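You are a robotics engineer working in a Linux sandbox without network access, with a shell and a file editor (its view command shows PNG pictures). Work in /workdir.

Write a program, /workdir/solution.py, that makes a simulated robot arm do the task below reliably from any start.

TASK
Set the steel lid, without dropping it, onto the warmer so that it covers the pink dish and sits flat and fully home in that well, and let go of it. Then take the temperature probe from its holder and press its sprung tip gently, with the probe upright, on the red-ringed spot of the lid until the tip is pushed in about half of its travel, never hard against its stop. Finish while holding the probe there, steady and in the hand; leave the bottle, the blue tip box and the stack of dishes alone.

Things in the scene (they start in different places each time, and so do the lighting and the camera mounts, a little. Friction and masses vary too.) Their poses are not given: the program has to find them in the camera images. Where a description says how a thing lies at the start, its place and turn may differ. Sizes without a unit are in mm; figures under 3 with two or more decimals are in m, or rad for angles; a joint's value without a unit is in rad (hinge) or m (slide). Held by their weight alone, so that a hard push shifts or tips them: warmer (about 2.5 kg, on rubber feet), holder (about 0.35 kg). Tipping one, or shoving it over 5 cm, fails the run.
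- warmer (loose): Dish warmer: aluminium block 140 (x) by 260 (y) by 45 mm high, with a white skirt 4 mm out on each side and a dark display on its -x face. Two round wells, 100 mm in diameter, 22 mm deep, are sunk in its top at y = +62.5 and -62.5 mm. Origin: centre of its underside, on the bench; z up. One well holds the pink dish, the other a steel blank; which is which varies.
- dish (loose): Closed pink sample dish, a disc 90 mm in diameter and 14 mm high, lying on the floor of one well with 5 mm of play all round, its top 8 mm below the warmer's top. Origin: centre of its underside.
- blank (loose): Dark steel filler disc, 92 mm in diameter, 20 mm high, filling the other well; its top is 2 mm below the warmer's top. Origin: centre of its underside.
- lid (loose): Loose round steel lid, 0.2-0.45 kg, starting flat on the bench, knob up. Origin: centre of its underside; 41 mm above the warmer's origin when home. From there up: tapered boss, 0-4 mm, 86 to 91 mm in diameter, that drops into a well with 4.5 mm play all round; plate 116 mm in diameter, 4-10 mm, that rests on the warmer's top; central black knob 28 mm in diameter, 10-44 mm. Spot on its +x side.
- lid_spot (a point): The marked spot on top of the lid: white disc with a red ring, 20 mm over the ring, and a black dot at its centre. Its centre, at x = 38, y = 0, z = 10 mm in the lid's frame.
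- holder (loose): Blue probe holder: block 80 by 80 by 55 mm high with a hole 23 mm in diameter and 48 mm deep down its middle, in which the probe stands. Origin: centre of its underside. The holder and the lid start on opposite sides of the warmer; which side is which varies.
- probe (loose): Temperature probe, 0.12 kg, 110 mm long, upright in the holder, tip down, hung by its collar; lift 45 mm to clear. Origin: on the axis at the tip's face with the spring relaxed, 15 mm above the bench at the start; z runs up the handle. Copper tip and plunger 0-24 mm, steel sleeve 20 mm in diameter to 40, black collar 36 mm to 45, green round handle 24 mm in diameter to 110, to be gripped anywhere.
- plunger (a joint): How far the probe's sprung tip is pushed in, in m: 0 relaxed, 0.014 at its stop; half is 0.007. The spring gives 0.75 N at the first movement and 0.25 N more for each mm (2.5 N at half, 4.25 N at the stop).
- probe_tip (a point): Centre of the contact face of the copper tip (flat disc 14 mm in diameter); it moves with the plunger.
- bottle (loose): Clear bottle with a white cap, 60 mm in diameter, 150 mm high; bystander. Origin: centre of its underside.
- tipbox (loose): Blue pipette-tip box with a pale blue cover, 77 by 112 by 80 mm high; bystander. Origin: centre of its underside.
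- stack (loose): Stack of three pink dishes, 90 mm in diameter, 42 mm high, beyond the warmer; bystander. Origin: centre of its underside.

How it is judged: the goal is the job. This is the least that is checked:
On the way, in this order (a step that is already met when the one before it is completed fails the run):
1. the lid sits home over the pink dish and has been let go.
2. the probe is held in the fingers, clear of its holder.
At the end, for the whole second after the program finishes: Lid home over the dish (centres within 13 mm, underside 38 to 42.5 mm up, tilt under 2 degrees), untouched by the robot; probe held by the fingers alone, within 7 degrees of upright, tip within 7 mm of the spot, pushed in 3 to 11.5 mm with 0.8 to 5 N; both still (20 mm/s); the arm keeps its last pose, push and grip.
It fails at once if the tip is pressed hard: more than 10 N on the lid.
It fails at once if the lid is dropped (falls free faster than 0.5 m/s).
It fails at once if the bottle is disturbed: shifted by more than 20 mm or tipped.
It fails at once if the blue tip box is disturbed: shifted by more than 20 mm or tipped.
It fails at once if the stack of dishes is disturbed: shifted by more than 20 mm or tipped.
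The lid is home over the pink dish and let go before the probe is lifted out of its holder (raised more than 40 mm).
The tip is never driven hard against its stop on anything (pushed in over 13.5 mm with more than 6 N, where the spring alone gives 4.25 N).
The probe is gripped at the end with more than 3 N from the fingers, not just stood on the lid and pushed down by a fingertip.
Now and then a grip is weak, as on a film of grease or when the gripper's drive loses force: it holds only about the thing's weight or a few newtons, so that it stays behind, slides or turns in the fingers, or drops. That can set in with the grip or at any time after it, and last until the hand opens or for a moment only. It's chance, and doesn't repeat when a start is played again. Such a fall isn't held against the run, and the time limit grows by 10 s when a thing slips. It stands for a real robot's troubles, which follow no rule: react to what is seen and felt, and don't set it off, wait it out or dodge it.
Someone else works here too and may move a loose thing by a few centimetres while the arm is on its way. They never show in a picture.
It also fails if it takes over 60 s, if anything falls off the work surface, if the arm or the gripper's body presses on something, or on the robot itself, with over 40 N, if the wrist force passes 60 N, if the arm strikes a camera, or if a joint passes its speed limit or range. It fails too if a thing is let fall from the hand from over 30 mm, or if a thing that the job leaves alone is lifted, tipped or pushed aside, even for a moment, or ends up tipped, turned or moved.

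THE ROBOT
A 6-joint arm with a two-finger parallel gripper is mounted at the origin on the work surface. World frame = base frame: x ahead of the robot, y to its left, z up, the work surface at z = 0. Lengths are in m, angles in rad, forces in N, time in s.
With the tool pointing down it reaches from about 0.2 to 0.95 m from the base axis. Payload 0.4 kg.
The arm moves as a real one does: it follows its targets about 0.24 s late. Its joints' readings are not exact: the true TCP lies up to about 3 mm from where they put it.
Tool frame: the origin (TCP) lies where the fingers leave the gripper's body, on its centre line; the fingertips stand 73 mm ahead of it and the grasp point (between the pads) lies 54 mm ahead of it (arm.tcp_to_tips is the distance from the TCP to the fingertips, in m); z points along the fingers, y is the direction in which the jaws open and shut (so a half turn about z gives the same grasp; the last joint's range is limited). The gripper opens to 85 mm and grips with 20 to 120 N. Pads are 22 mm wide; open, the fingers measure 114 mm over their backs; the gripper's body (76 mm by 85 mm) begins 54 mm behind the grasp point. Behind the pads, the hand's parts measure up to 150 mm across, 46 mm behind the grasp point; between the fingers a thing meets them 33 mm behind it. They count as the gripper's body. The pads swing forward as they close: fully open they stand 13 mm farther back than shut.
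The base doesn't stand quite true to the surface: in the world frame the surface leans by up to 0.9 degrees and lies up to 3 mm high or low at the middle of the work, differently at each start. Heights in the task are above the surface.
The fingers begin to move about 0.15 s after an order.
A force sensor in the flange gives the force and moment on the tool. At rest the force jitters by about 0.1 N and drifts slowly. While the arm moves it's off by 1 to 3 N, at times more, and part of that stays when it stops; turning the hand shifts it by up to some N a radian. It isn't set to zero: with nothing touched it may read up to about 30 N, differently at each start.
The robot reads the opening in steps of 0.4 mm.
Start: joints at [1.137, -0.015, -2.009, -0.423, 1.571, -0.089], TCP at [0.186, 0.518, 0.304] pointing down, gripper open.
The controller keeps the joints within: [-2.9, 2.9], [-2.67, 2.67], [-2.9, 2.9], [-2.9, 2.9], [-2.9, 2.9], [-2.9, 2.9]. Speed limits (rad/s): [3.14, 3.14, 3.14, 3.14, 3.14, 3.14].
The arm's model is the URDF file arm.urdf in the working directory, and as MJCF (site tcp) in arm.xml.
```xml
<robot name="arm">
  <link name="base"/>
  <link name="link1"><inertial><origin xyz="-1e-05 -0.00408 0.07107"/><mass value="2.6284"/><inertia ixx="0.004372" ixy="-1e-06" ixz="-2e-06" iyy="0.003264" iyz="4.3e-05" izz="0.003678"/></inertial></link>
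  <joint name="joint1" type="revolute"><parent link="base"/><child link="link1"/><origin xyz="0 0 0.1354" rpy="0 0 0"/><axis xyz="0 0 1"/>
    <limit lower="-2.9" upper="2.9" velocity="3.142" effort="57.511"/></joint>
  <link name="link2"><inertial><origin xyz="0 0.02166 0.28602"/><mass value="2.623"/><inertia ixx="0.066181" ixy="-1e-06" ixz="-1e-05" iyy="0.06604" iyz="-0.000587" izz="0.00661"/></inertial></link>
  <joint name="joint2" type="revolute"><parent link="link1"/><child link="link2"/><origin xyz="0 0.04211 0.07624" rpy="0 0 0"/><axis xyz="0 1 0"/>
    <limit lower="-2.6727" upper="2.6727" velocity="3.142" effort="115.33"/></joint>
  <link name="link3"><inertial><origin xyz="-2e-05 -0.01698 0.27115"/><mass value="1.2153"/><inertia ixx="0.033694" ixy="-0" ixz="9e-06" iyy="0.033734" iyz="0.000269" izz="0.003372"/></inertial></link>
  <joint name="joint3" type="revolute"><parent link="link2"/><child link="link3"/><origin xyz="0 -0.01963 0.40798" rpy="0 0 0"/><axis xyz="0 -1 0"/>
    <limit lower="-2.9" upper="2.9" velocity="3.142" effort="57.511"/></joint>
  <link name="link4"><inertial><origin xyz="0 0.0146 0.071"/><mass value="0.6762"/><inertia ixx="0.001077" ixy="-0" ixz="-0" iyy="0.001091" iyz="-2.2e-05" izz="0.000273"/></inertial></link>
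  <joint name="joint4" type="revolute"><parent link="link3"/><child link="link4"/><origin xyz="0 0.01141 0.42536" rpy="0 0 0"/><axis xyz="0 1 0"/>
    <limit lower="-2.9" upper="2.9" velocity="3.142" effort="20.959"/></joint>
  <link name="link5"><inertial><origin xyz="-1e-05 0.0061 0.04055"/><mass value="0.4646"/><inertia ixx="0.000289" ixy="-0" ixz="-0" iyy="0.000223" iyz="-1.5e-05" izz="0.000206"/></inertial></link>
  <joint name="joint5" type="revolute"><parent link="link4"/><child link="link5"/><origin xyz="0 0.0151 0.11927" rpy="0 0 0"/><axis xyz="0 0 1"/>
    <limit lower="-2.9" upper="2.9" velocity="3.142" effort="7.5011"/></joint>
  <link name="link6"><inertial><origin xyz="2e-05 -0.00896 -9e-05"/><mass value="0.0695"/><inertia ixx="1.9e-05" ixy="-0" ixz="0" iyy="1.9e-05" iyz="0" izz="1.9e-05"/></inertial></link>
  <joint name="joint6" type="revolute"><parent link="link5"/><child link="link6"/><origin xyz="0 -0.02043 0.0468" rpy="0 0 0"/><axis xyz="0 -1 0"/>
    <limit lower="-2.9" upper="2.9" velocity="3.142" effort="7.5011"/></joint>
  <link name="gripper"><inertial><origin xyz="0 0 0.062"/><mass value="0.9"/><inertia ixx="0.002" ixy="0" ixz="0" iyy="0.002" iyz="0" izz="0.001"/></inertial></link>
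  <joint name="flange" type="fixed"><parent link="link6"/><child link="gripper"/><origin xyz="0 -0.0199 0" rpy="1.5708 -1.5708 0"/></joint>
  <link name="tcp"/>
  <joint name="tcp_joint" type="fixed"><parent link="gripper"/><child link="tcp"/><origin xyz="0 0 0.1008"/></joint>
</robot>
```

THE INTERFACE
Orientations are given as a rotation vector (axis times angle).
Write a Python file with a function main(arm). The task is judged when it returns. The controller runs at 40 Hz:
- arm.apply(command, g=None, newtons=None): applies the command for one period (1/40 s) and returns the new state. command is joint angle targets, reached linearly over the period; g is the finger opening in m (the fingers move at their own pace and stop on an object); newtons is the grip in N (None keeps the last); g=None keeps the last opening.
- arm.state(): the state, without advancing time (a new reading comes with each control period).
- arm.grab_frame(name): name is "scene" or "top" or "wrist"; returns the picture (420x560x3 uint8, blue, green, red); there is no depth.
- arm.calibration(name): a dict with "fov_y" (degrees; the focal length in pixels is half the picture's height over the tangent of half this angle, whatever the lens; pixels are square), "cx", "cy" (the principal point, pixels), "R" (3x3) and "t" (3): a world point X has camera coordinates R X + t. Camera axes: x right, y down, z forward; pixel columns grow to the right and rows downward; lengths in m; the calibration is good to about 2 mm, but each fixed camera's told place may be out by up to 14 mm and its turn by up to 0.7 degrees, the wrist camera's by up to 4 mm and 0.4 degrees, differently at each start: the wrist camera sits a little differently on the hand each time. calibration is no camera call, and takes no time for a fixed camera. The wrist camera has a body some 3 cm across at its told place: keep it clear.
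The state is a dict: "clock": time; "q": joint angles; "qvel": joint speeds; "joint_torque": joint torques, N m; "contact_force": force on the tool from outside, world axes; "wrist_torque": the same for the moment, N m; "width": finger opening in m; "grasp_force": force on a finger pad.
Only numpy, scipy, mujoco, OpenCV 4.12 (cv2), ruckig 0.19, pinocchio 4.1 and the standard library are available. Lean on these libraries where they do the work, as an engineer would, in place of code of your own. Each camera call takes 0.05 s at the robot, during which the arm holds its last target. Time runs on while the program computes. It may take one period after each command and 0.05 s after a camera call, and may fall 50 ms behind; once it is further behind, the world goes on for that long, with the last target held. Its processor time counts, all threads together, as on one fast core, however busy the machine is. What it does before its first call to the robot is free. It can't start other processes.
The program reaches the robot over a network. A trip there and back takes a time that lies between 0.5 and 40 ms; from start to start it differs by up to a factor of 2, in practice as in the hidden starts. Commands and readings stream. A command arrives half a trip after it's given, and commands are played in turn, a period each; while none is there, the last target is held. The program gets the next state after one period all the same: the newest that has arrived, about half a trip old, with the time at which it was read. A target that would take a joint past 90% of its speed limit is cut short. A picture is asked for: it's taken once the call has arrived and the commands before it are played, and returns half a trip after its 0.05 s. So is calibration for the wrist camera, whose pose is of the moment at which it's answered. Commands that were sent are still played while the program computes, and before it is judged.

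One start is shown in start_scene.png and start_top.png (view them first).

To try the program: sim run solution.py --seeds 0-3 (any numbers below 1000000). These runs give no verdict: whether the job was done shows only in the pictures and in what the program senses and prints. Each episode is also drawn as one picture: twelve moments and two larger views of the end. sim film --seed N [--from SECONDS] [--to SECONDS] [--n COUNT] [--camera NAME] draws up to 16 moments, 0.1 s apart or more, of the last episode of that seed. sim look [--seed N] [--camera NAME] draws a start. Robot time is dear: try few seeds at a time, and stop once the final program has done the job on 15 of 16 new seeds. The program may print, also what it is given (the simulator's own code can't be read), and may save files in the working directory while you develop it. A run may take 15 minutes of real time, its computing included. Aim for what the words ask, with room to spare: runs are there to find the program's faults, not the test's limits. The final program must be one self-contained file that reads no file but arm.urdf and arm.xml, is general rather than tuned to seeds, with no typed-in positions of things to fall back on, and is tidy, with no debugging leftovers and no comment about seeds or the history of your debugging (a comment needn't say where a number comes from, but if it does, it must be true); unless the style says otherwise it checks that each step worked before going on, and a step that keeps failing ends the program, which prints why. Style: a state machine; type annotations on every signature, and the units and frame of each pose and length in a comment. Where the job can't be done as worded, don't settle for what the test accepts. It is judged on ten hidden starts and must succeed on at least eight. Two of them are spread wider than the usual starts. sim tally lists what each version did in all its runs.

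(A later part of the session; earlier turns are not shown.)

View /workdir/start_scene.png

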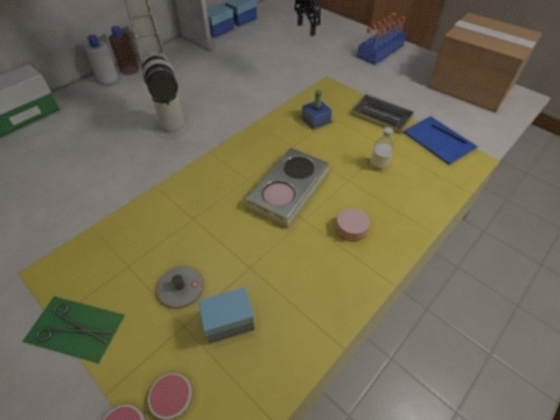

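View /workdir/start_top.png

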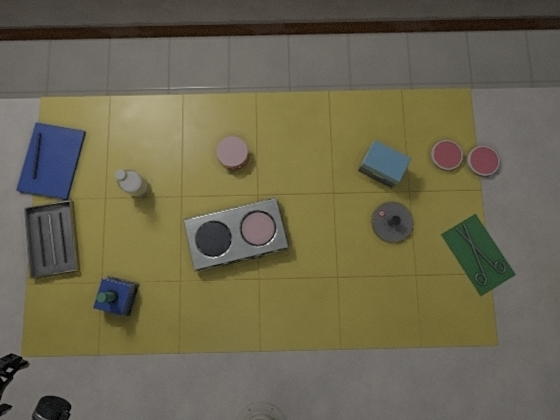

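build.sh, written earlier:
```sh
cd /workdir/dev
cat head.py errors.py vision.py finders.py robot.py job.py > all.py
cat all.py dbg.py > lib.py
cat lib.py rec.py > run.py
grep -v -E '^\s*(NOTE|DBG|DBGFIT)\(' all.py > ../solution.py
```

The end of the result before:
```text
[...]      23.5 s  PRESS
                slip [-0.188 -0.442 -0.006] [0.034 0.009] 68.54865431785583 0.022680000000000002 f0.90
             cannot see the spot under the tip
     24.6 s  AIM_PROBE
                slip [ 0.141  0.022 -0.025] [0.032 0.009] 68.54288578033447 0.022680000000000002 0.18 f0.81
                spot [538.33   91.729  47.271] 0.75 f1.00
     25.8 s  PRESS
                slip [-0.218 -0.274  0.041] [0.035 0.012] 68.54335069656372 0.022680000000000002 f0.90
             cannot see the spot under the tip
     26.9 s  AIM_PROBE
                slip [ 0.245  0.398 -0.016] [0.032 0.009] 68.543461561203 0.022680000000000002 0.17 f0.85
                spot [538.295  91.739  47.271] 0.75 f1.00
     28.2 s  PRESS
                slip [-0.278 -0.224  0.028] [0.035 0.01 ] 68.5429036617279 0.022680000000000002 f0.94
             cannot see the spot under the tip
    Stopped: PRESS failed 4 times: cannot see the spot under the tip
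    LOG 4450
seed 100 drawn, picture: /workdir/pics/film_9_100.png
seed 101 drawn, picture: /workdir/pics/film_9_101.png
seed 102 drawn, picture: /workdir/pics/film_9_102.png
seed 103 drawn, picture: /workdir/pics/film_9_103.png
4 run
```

```bash
cd /workdir; cat > dev/t4.py <<'E'
from ld import *
ims=[]
for tag,idx,h,sp in (('2241',(7,8,12,13),(.505,.342,.05),16),('2232',(7,8,9,10),(.398,-.416,.046),12),('4450',(7,8,9,10),(.375,.255,.052),12)):
    G=Log(tag)
    for i in idx[:3]:
        v,t=G.V(i); hh=T('holder',lambda:locate_holder(v,np.array(h),.006)); 
        if hh is not None: T('p',lambda:locate_probe(v,Pose(hh-[0,0,.04],np.eye(3)),.085,STANDING))
        u=v.project(np.array(h)+[0,0,.02]).astype(int); G.show(u[0]-80,max(0,min(u[1]-80,259)),160,3)
    G.V(sp); G.show(230,170,160,3); ims+=G.ims
sheet(ims,4,'dev/m0.png')
E
python dev/t4.py
```

View /workdir/dev/m0.png

```text
            holder [505.442 341.1    50.309] 9ms 0.8 f0.66
            p (array([503.   , 344.497,  10.397]), array([ 0.036, -0.023])) 4ms f0.79 f0.79
            holder [506.   343.06  58.9 ] 10ms 0.57 f0.80
            p None 4ms f0.35 f0.38
            holder [506.028 342.369  57.666] 9ms 0.5 f0.64
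            p None 3ms f0.42 f0.42
            holder [ 398.499 -416.314   45.44 ] 9ms 0.93 f0.75
            p (array([ 397.601, -417.084,    5.433]), array([-0.007,  0.003])) 4ms f0.77 f0.81
            holder [ 396.715 -416.962   54.742] 9ms 0.75 f0.86
            p (array([ 397.134, -418.575,   14.754]), array([0.001, 0.011])) 2ms f0.98
            holder [ 397.928 -418.094   54.031] 9ms 0.62 f0.54
            p (array([ 395.435, -420.36 ,   14.072]), array([0.009, 0.013])) 2ms f0.98
            holder [374.718 254.832  51.517] 9ms 0.85 f0.86
            p (array([375.046, 255.969,  11.513]), array([0.   , 0.003])) 4ms f0.58 f0.58
            holder [375.379 255.383  55.027] 9ms 0.68 f0.77
            p (array([374.764, 256.87 ,  15.023]), array([ 0.027, -0.011])) 4ms f0.58 f0.58
            holder [375.575 254.903  53.805] 9ms 0.57 f0.62
            p (array([373.964, 254.657,  13.805]), array([ 0.037, -0.004])) 2ms f0.81
```

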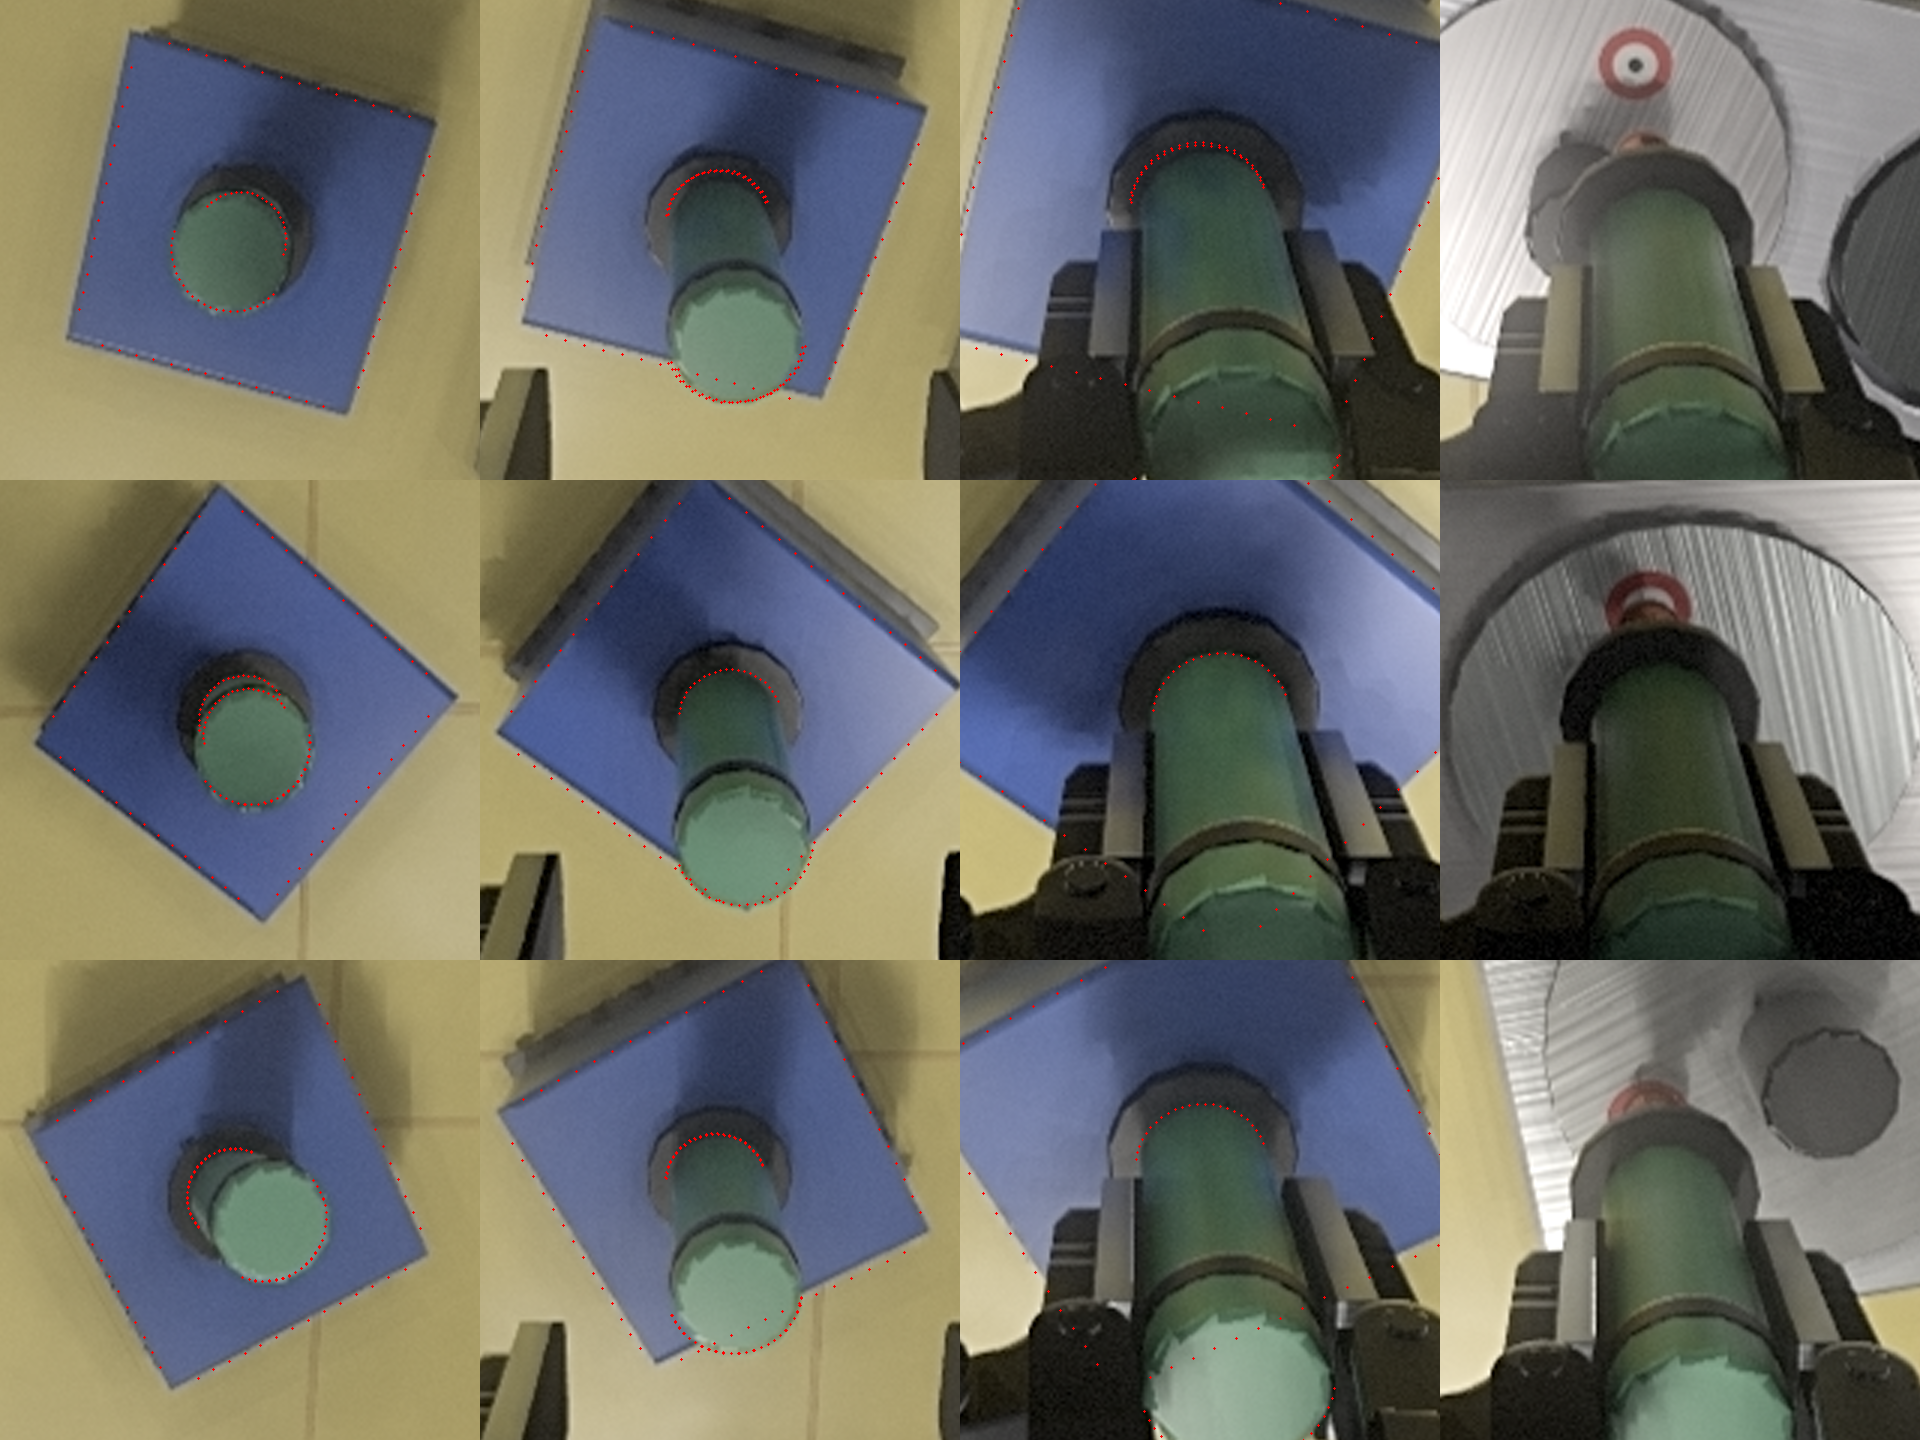

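```bash
cd /workdir; cat > dev/t5.py <<'E'
from ld import *
from plot import plot
rows=[]
for tag,a in (('2241',28.7),('2232',22.3),('2232',27.4),('1617',30.0),('s7',38.0)):
    L=Log(tag).L; S=[s for s in L['S'] if s['clock']>=a][:100]
    F=np.array([s['contact_force'][2] for s in S]); z=np.array([fk(s['q'])[0][2] for s in S])*1e3
    rows.append((tag,np.c_[F-F[:10].mean(),(z[0]-z)/4, [(s['grasp_force']-S[0]['grasp_force'])*20 for s in S]]))
plot(np.arange(100)*.025,rows,'dev/m1.png',1200,260)
E
python dev/t5.py
```

View /workdir/dev/m1.png

```text
Traceback (most recent call last):
  File "/workdir/dev/t5.py", line 8, in <module>
    plot(np.arange(100)*.025,rows,'dev/m1.png',1200,260)
    ~~~~^^^^^^^^^^^^^^^^^^^^^^^^^^^^^^^^^^^^^^^^^^^^^^^^
  File "/workdir/dev/plot.py", line 10, in plot
    Y=np.array(Y,float).reshape(len(t),-1); lo,hi=Y.min(),Y.max()+1e-9
ValueError: cannot reshape array of size 267 into shape (100,newaxis)
```

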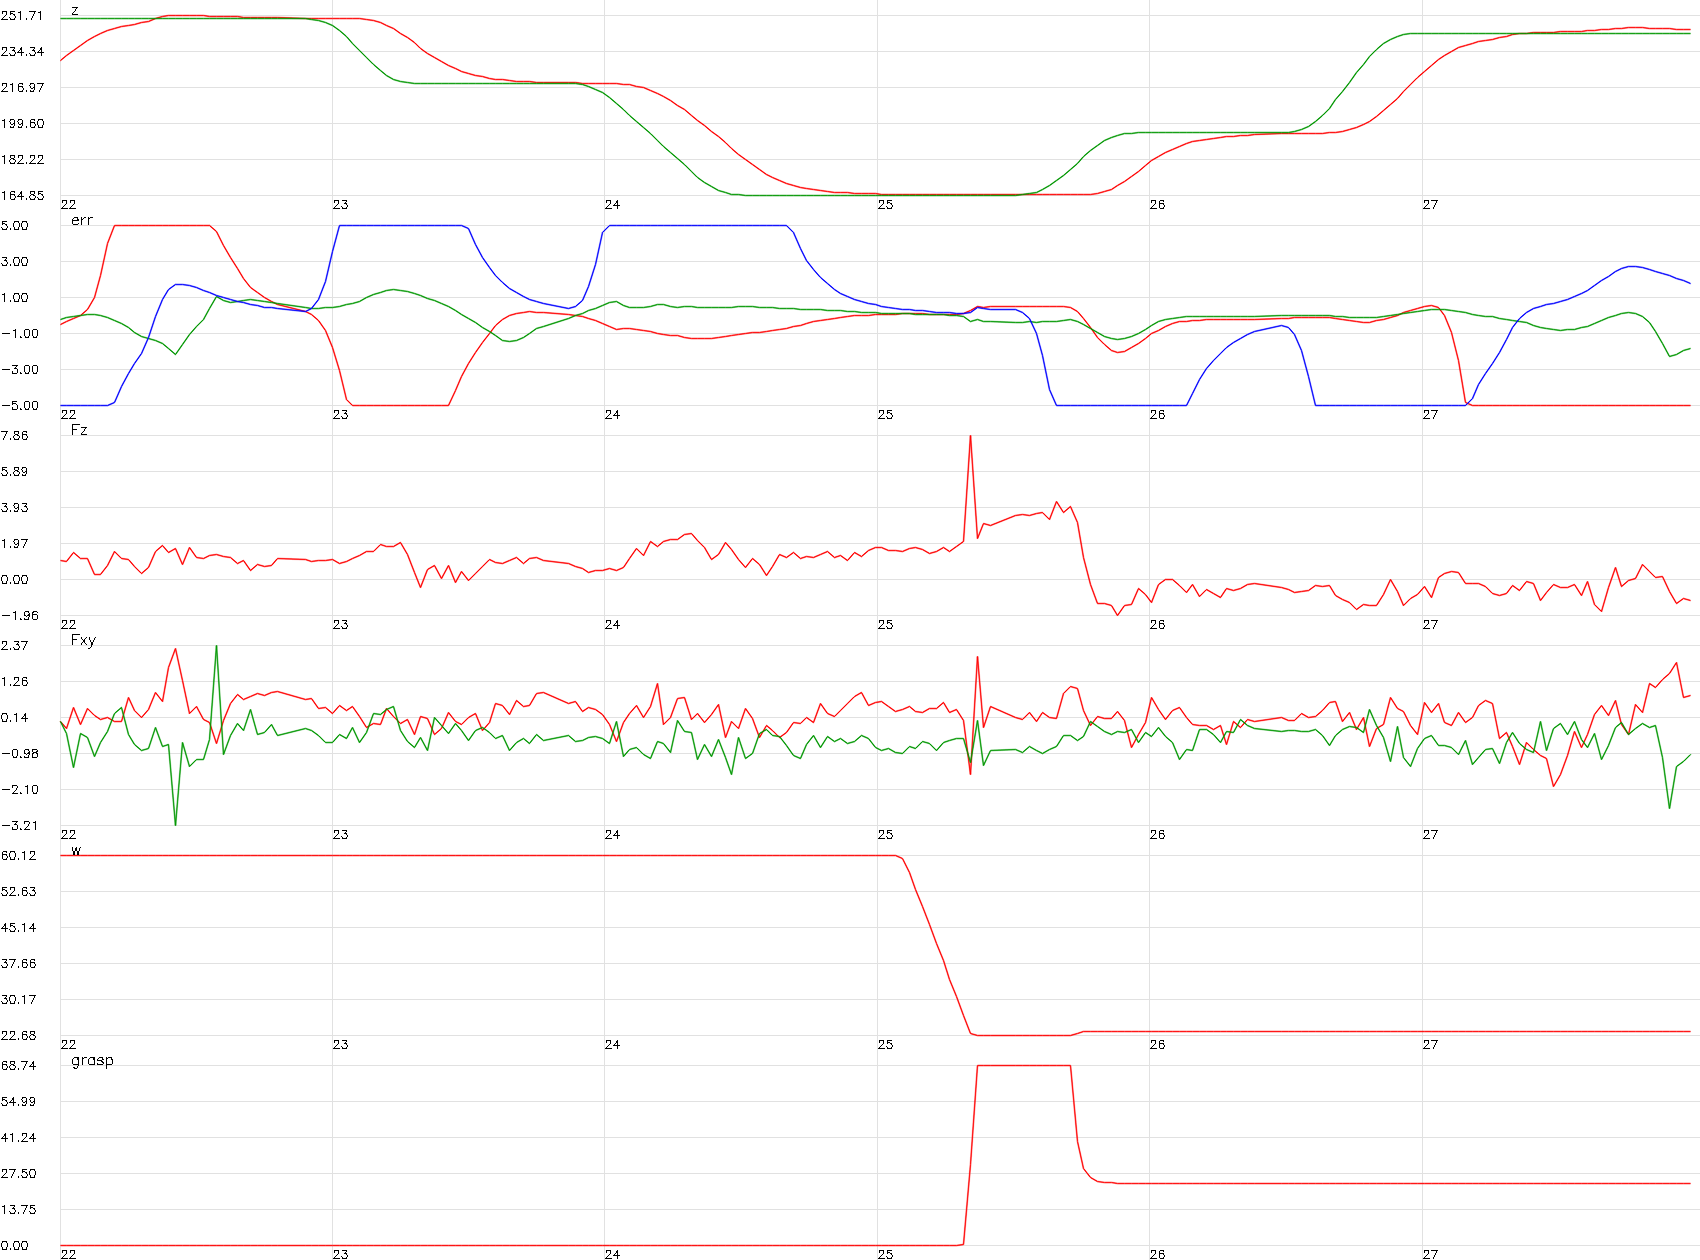

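```bash
cd /workdir; sed -i 's/\[:100\]/[:84]/; s/arange(100)/arange(84)/' dev/t5.py; python dev/t5.py
```

View /workdir/dev/m1.png

```text
Traceback (most recent call last):
  File "/workdir/dev/t5.py", line 8, in <module>
    plot(np.arange(84)*.025,rows,'dev/m1.png',1200,260)
    ~~~~^^^^^^^^^^^^^^^^^^^^^^^^^^^^^^^^^^^^^^^^^^^^^^^
  File "/workdir/dev/plot.py", line 10, in plot
    Y=np.array(Y,float).reshape(len(t),-1); lo,hi=Y.min(),Y.max()+1e-9
ValueError: cannot reshape array of size 237 into shape (84,newaxis)
```

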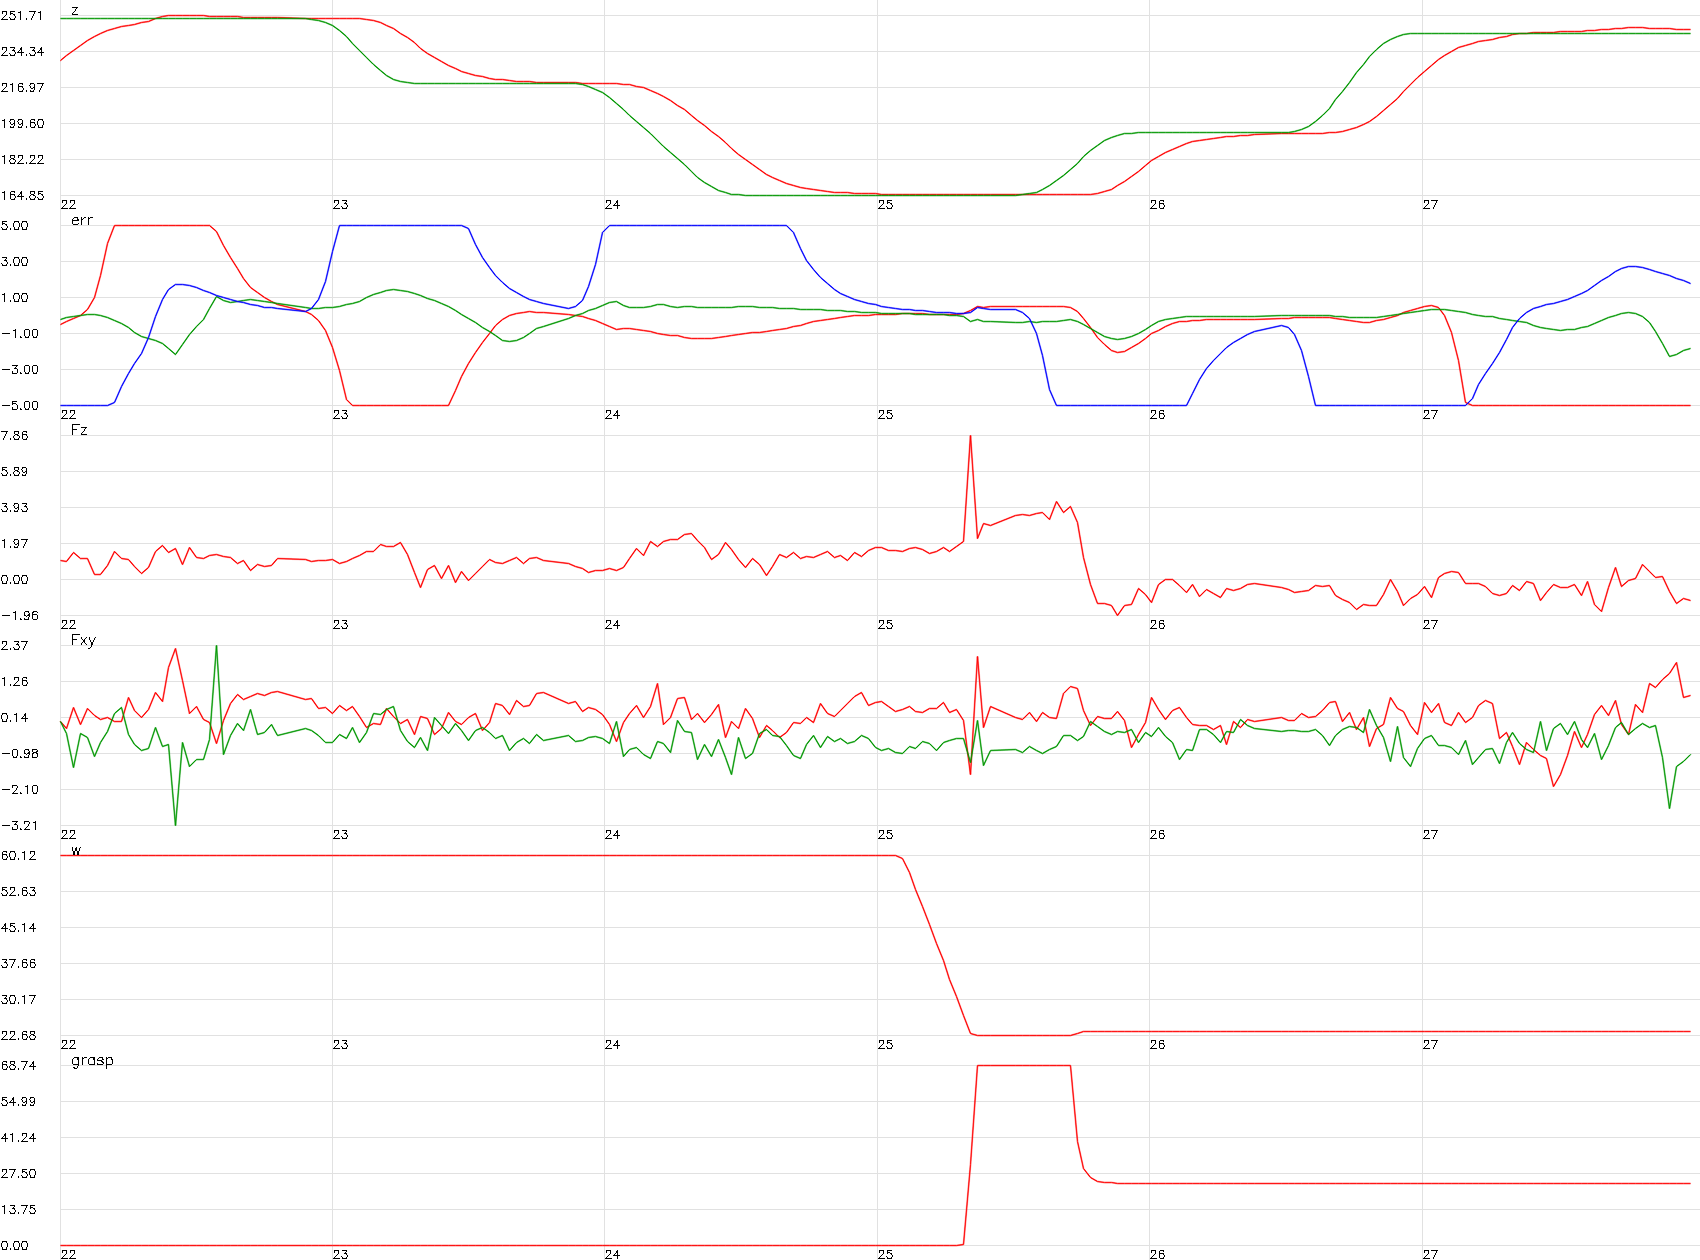

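```bash
cd /workdir; rm dev/m1.png; sed -i 's/\[:84\]/[:84]; S+=[S[-1]]*(84-len(S))/' dev/t5.py; python dev/t5.py
```

View /workdir/dev/m1.png

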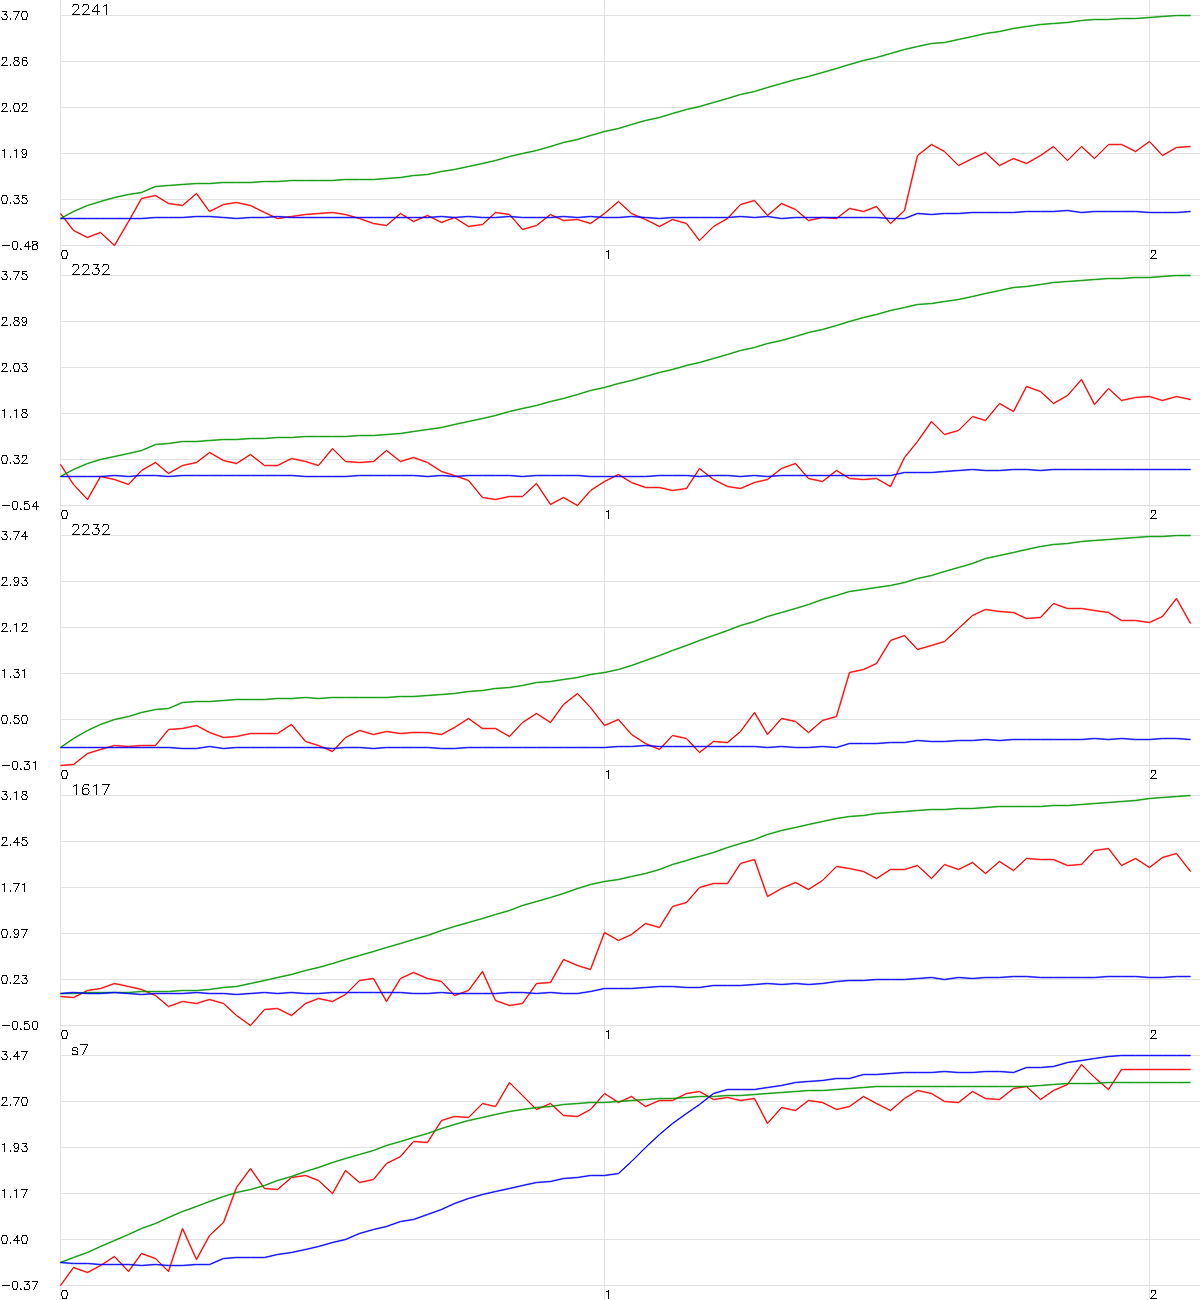

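```bash
cd /workdir; cat > dev/sub.py <<'E'
def sub(p,*pairs):
    s=open(p).read()
    for a,b in pairs:
        assert a in s,(p,a); s=s.replace(a,b)
    open(p,'w').write(s)
def cut(p,a,b,new=''):
    s=open(p).read(); i=s.index(a); j=s.index(b,i+1); open(p,'w').write(s[:i]+new+s[j:])
E
PYTHONPATH=dev python - <<'E'
from sub import *
cut('dev/vision.py','def square','def turn')
cut('dev/vision.py','def blueness','def greenness')
sub('dev/vision.py',("    return np.maximum(bgr[..., 1] - np.maximum(bgr[..., 2], 0.9 * bgr[..., 0]), 0.0)",
"    bluer = np.maximum(bgr[..., 0] - bgr[..., 1], 0.0)\n    return np.maximum(-redness(bgr) - 1.5 * bluer, 0.0)"))
cut('dev/finders.py','def locate_holder','def locate_probe')
sub('dev/finders.py',("spread = np.clip(freedom, 1e-5, steps)","spread = np.clip(freedom, 1e-5, 1.5 * steps)"),
("    return None if rough is None else locate_rim(view, rough, 0.3)","    return None if rough is None else locate_rim(view, rough, 0.4)"))
sub('dev/job.py',("STANDING = np.array([0.006, 0.006, 0.0, 0.02, 0.02])","STANDING = np.array([0.009, 0.009, 0.005, 0.004, 0.002])"),
("np.cos(0.04)","np.cos(0.05)"))
cut('dev/job.py','    def see_probe','    def take_hold','''    def see_probe(self, view: View) -> None:
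        """Update the poses of the holder and of the probe that stands in it."""
        holder = needed(seek_holder(Plan(view, self.layout.holder, (0.14, 0.14), 0.002)),
                        "the holder", State.FIND_PROBE)
        hung = Pose(np.r_[holder[:2], self.probe.p[2]], turn(self.yaw * UP))
        self.probe = needed(locate_probe(view, hung, HANDLE_GRIP, STANDING),
                            "the probe in its holder", State.FIND_FALLEN_PROBE)
        self.layout.holder = np.r_[self.probe.p[:2], HOLDER_TOP]
        NOTE('probe',self.probe.p*1e3,(self.probe.p-hung.p)*1e3,self.probe.rot[:2,2])

''')
cut('dev/job.py','    def find_probe','        if gap(aimed, self.probe.p)','''    def find_probe(self) -> State:
        self.probe = Pose(np.r_[self.layout.holder[:2], self.bench() + PROBE_REST], np.eye(3))
        self.choose_yaw(lambda yaw: [self.handle_grasp(self.probe, yaw)], self.posts(False))
        self.travel(self.down_at(self.probe.p, TRAVEL_HEIGHT, 0.01))
        self.see_probe(self.robot.look()[0])
        return State.GRASP_PROBE

    def grasp_probe(self) -> State:
        robot = self.robot
        aimed = self.probe.p
        robot.move(self.handle_grasp(self.probe, self.yaw).shifted(0.06 * UP))
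        self.see_probe(robot.look()[0])
''')
sub('dev/job.py',('''        bench = float(self.spot[2]) - LID_TOP - LID_HOME
        return bench + WARMER_TOP * bool(off_warmer(point[0], point[1], layout.well, layout.blank) < 0)
''','''        on_warmer = off_warmer(point[0], point[1], layout.well, layout.blank) < 0
        return self.bench() + (WARMER_TOP if on_warmer else 0.0)
'''),("self.floor_under(np.zeros(3))","self.bench()"),
('''    def handle_grasp(''','''    def bench(self) -> float:
        """World z (m) of the bench at the warmer, going by the seated lid."""
        return float(self.spot[2]) - LID_TOP - LID_HOME

    def handle_grasp('''),
('''        self.probe_slip(view, tool)
        spot = locate_spot(view, self.spot, 0.06)''','''        self.probe_slip(view, tool)
        self.warmer_moved(view)
        spot = locate_spot(view, self.spot, 0.06)'''),
('''class State(Enum):''','''def contact_height(heights: Array, forces: Array, expected: float) -> float:
    """World z (m) of the relaxed tip at which it met the lid, about `expected`.

    Matches the spring's step and ramp to the upward `forces` (N) read once a period at `heights`.
    The sensor's error is taken as an offset, a quick wander and jitter.
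    """
    lag = PERIOD * abs(np.subtract.outer(np.arange(len(forces)), np.arange(len(forces))))
    noise = 30.0 ** 2 + 0.3 ** 2 * np.exp(-lag / 0.4) + 0.12 ** 2 * np.eye(len(forces))     # N^2
    contacts = np.arange(heights.min(), heights.max(), 0.0001)
    depth = contacts[None, :] - heights[:, None]
    misfit = forces[:, None] - np.where(depth > 0, PRELOAD + STIFFNESS * depth, 0.0)
    cost = (misfit * np.linalg.solve(noise, misfit)).sum(axis=0) + ((contacts - expected) / 0.004) ** 2
    return float(contacts[np.argmin(cost)])


class State(Enum):'''))
cut('dev/job.py','    def press','    # -- a probe that slips','''    def press(self) -> State:
        """Feel where the tip meets the lid, and push it in from there by half of its travel."""
        robot = self.robot
        robot.move(self.tip_at(self.spot + 0.009 * UP, self.yaw), 0.15, 0.8)
        view, tool = robot.look()
        self.probe_slip(view, tool)
        if self.warmer_moved(view):
            raise Retry("the warmer has moved", State.AIM_PROBE)
        robot.move(self.tip_at(self.spot + 0.009 * UP, self.yaw), 0.03, 0.8)
        robot.wait(0.25)
        free, trace = robot.force(10)[2], []

        def sprung() -> bool:
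            trace.append((robot.pose.point(self.probe_in_hand.p)[2], robot.force(1)[2]))
            return bool(robot.force(4)[2] - free > 1.9)

        lowest = self.tip_at(self.spot - 0.014 * UP, self.yaw)
        met = not (robot.move(lowest, 0.010, 0.5, sprung) and robot.settle(sprung))
        contact = contact_height(*np.transpose(trace), self.spot[2]) if met else self.spot[2]
        robot.move(self.tip_at(np.r_[self.spot[:2], contact - PRESS_DEPTH], self.yaw), 0.012, 0.5)
        robot.settle()
        robot.wait(0.2)
        push = robot.force(10)[2] - free
        view, tool = robot.look()
        NOTE('contact',contact*1e3,'err',(contact-self.spot[2])*1e3,'push',push)
        if self.probe_slip(view, tool) > 0.0015 or not robot.grips(2 * HANDLE_RADIUS):
            raise Retry("the probe slips in the fingers", State.REGRIP_PROBE)
        if not met:
            self.spot = self.spot - 0.008 * UP
            raise Retry("the tip did not meet the lid", State.AIM_PROBE)
        aimed, ray = self.spot, self.spot - view.eye
        self.spot = aimed + ray * (contact - aimed[2]) / ray[2]
        if gap(aimed, self.spot) > 0.0025:
            robot.move(robot.target.shifted(0.012 * UP), 0.05)
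            raise Retry("the lid was not at the height for which the tip was aimed")
        if abs(push - (PRELOAD + STIFFNESS * PRESS_DEPTH)) > 1.1:
            raise Retry(f"the spring pushes back with {push:.1f} N, which is not half way")
        depth = contact - tool.point(self.probe_in_hand.p)[2]
        print(f"         the tip is {depth * 1e3:.1f} mm in, at {push:.1f} N")
        return State.DONE

''')
E
sh dev/build.sh
cat > dev/t5.py <<'E'
from ld import *
# truth for the moment of contact: the tiny step in the pad force
for tag,a,spz,hi,h in (('2241',28.9,.04968,(7,8,12),(.505,.342)),('2232',22.5,.05019,(7,8,9),(.398,-.416)),('2232',27.6,.05019,(),0),('1617',30.0,.04575,(11,12,13),(.469,.348)),('s7',37.7,.0545,(11,12,13),(.405,.228)),('4450',0,.0473,(7,8,9),(.375,.255))):
    G=Log(tag); S=[s for s in G.L['S'] if s['clock']>=a][:75]
    if a:
        F=np.array([s['contact_force'][2] for s in S]); z=np.array([fk(s['q'])[0][2] for s in S]); g=np.array([s['grasp_force'] for s in S])
        k=np.argmax(g-np.median(g[:15])>.002); print(tag,'true TCP z',z[k]*1e3,'fit',contact_height(z,F,z[k]+.003)*1e3,contact_height(z,F,z[k]-.003)*1e3,'in hand',(z[k]-spz)*1e3)
    zz=spz-.036
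    for i in hi:
        v,t=G.V(i); r=seek_holder(Plan(v,np.array(h),(.14,.14),.002)); p=T('p',lambda:locate_probe(v,Pose(np.r_[r[:2],zz],np.eye(3)),.085,STANDING))
        if p: zz=p.p[2]; print('      ',r,(t.inverse()@p).p*1e3)
E
python dev/t5.py
```

```text
2241 true TCP z 184.68128927322962 fit 184.91025802819402 184.91025802819402 in hand 135.00128927322962
            p (array([506.557, 342.42 ,   8.75 ]), array([ 0.   , -0.001])) 2ms 0.8 f0.83
       [0.505 0.342 0.055] [ 62.781 -23.257 241.043]
            p (array([502.061, 341.508,   7.118]), array([0., 0.])) 2ms 0.57 f0.94
       [0.505 0.344 0.055] [ -3.147   1.763 203.089]
            p (array([504.164, 340.077,  11.842]), array([-0.   ,  0.001])) 7ms 0.5 f0.79 f0.83
       [0.505 0.342 0.055] [  0.165   1.38  136.693]
2232 true TCP z 184.93995364877514 fit 184.96041277740156 184.96041277740156 in hand 134.74995364877512
            p (array([ 397.493, -416.461,   11.1  ]), array([-0.,  0.])) 7ms 0.93 f0.69 f0.69
       [ 0.396 -0.418  0.055] [ 60.735  -2.467 238.97 ]
            p (array([ 395.474, -417.65 ,   12.023]), array([-0.,  0.])) 2ms 0.75 f0.96
       [ 0.398 -0.416  0.055] [ -1.18    0.846 193.832]
            p (array([ 395.256, -419.626,   12.876]), array([-0.   ,  0.002])) 2ms 0.62 f1.00
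       [ 0.398 -0.418  0.055] [  2.44    1.205 132.695]
2232 true TCP z 184.9097749794293 fit 185.1749912977687 185.1749912977687 in hand 134.71977497942927
1617 true TCP z 183.37506608329667 fit 183.4021253372456 183.4021253372456 in hand 137.62506608329667
            p (array([469.604, 347.1  ,   7.477]), array([0.   , 0.001])) 7ms 0.92 f0.67 f0.67
       [0.469 0.348 0.055] [ 62.201   1.287 242.488]
            p (array([467.228, 347.406,   7.126]), array([ 0.   , -0.001])) 2ms 0.77 f0.92
       [0.471 0.348 0.055] [ -1.614  -0.297 202.198]
            p (array([468.115, 346.83 ,   9.967]), array([ 0.   , -0.001])) 2ms 0.59 f0.98
       [0.471 0.346 0.055] [ -1.304   0.385 139.401]
s7 true TCP z 194.43872480025652 fit 194.6388407231666 194.6388407231666 in hand 139.93872480025655
            p (array([401.495, 227.3  ,  13.498]), array([ 0.   , -0.001])) 2ms 0.81 f0.85
       [0.403 0.228 0.055] [ 14.273   1.676 236.714]
            p (array([401.294, 227.507,  14.48 ]), array([ 0.   , -0.002])) 2ms 0.8 f0.92
       [0.405 0.228 0.055] [ -2.676  -0.313 204.536]
            p (array([402.105, 227.875,  16.534]), array([-0.,  0.])) 2ms 0.66 f0.98
       [0.405 0.228 0.055] [ -4.705  -0.116 148.638]
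            p (array([374.33 , 255.184,   6.877]), array([0., 0.])) 7ms 0.85 f0.79 f0.83
       [0.375 0.255 0.055] [ 57.91   20.489 243.135]
            p (array([373.639, 254.69 ,   7.798]), array([-0.,  0.])) 2ms 0.68 f0.92
       [0.375 0.255 0.055] [ -1.337   1.224 203.789]
            p (array([374.575, 253.752,  10.413]), array([-0.   ,  0.001])) 2ms 0.57 f0.98
       [0.375 0.253 0.055] [ -0.889   3.144 141.404]
```

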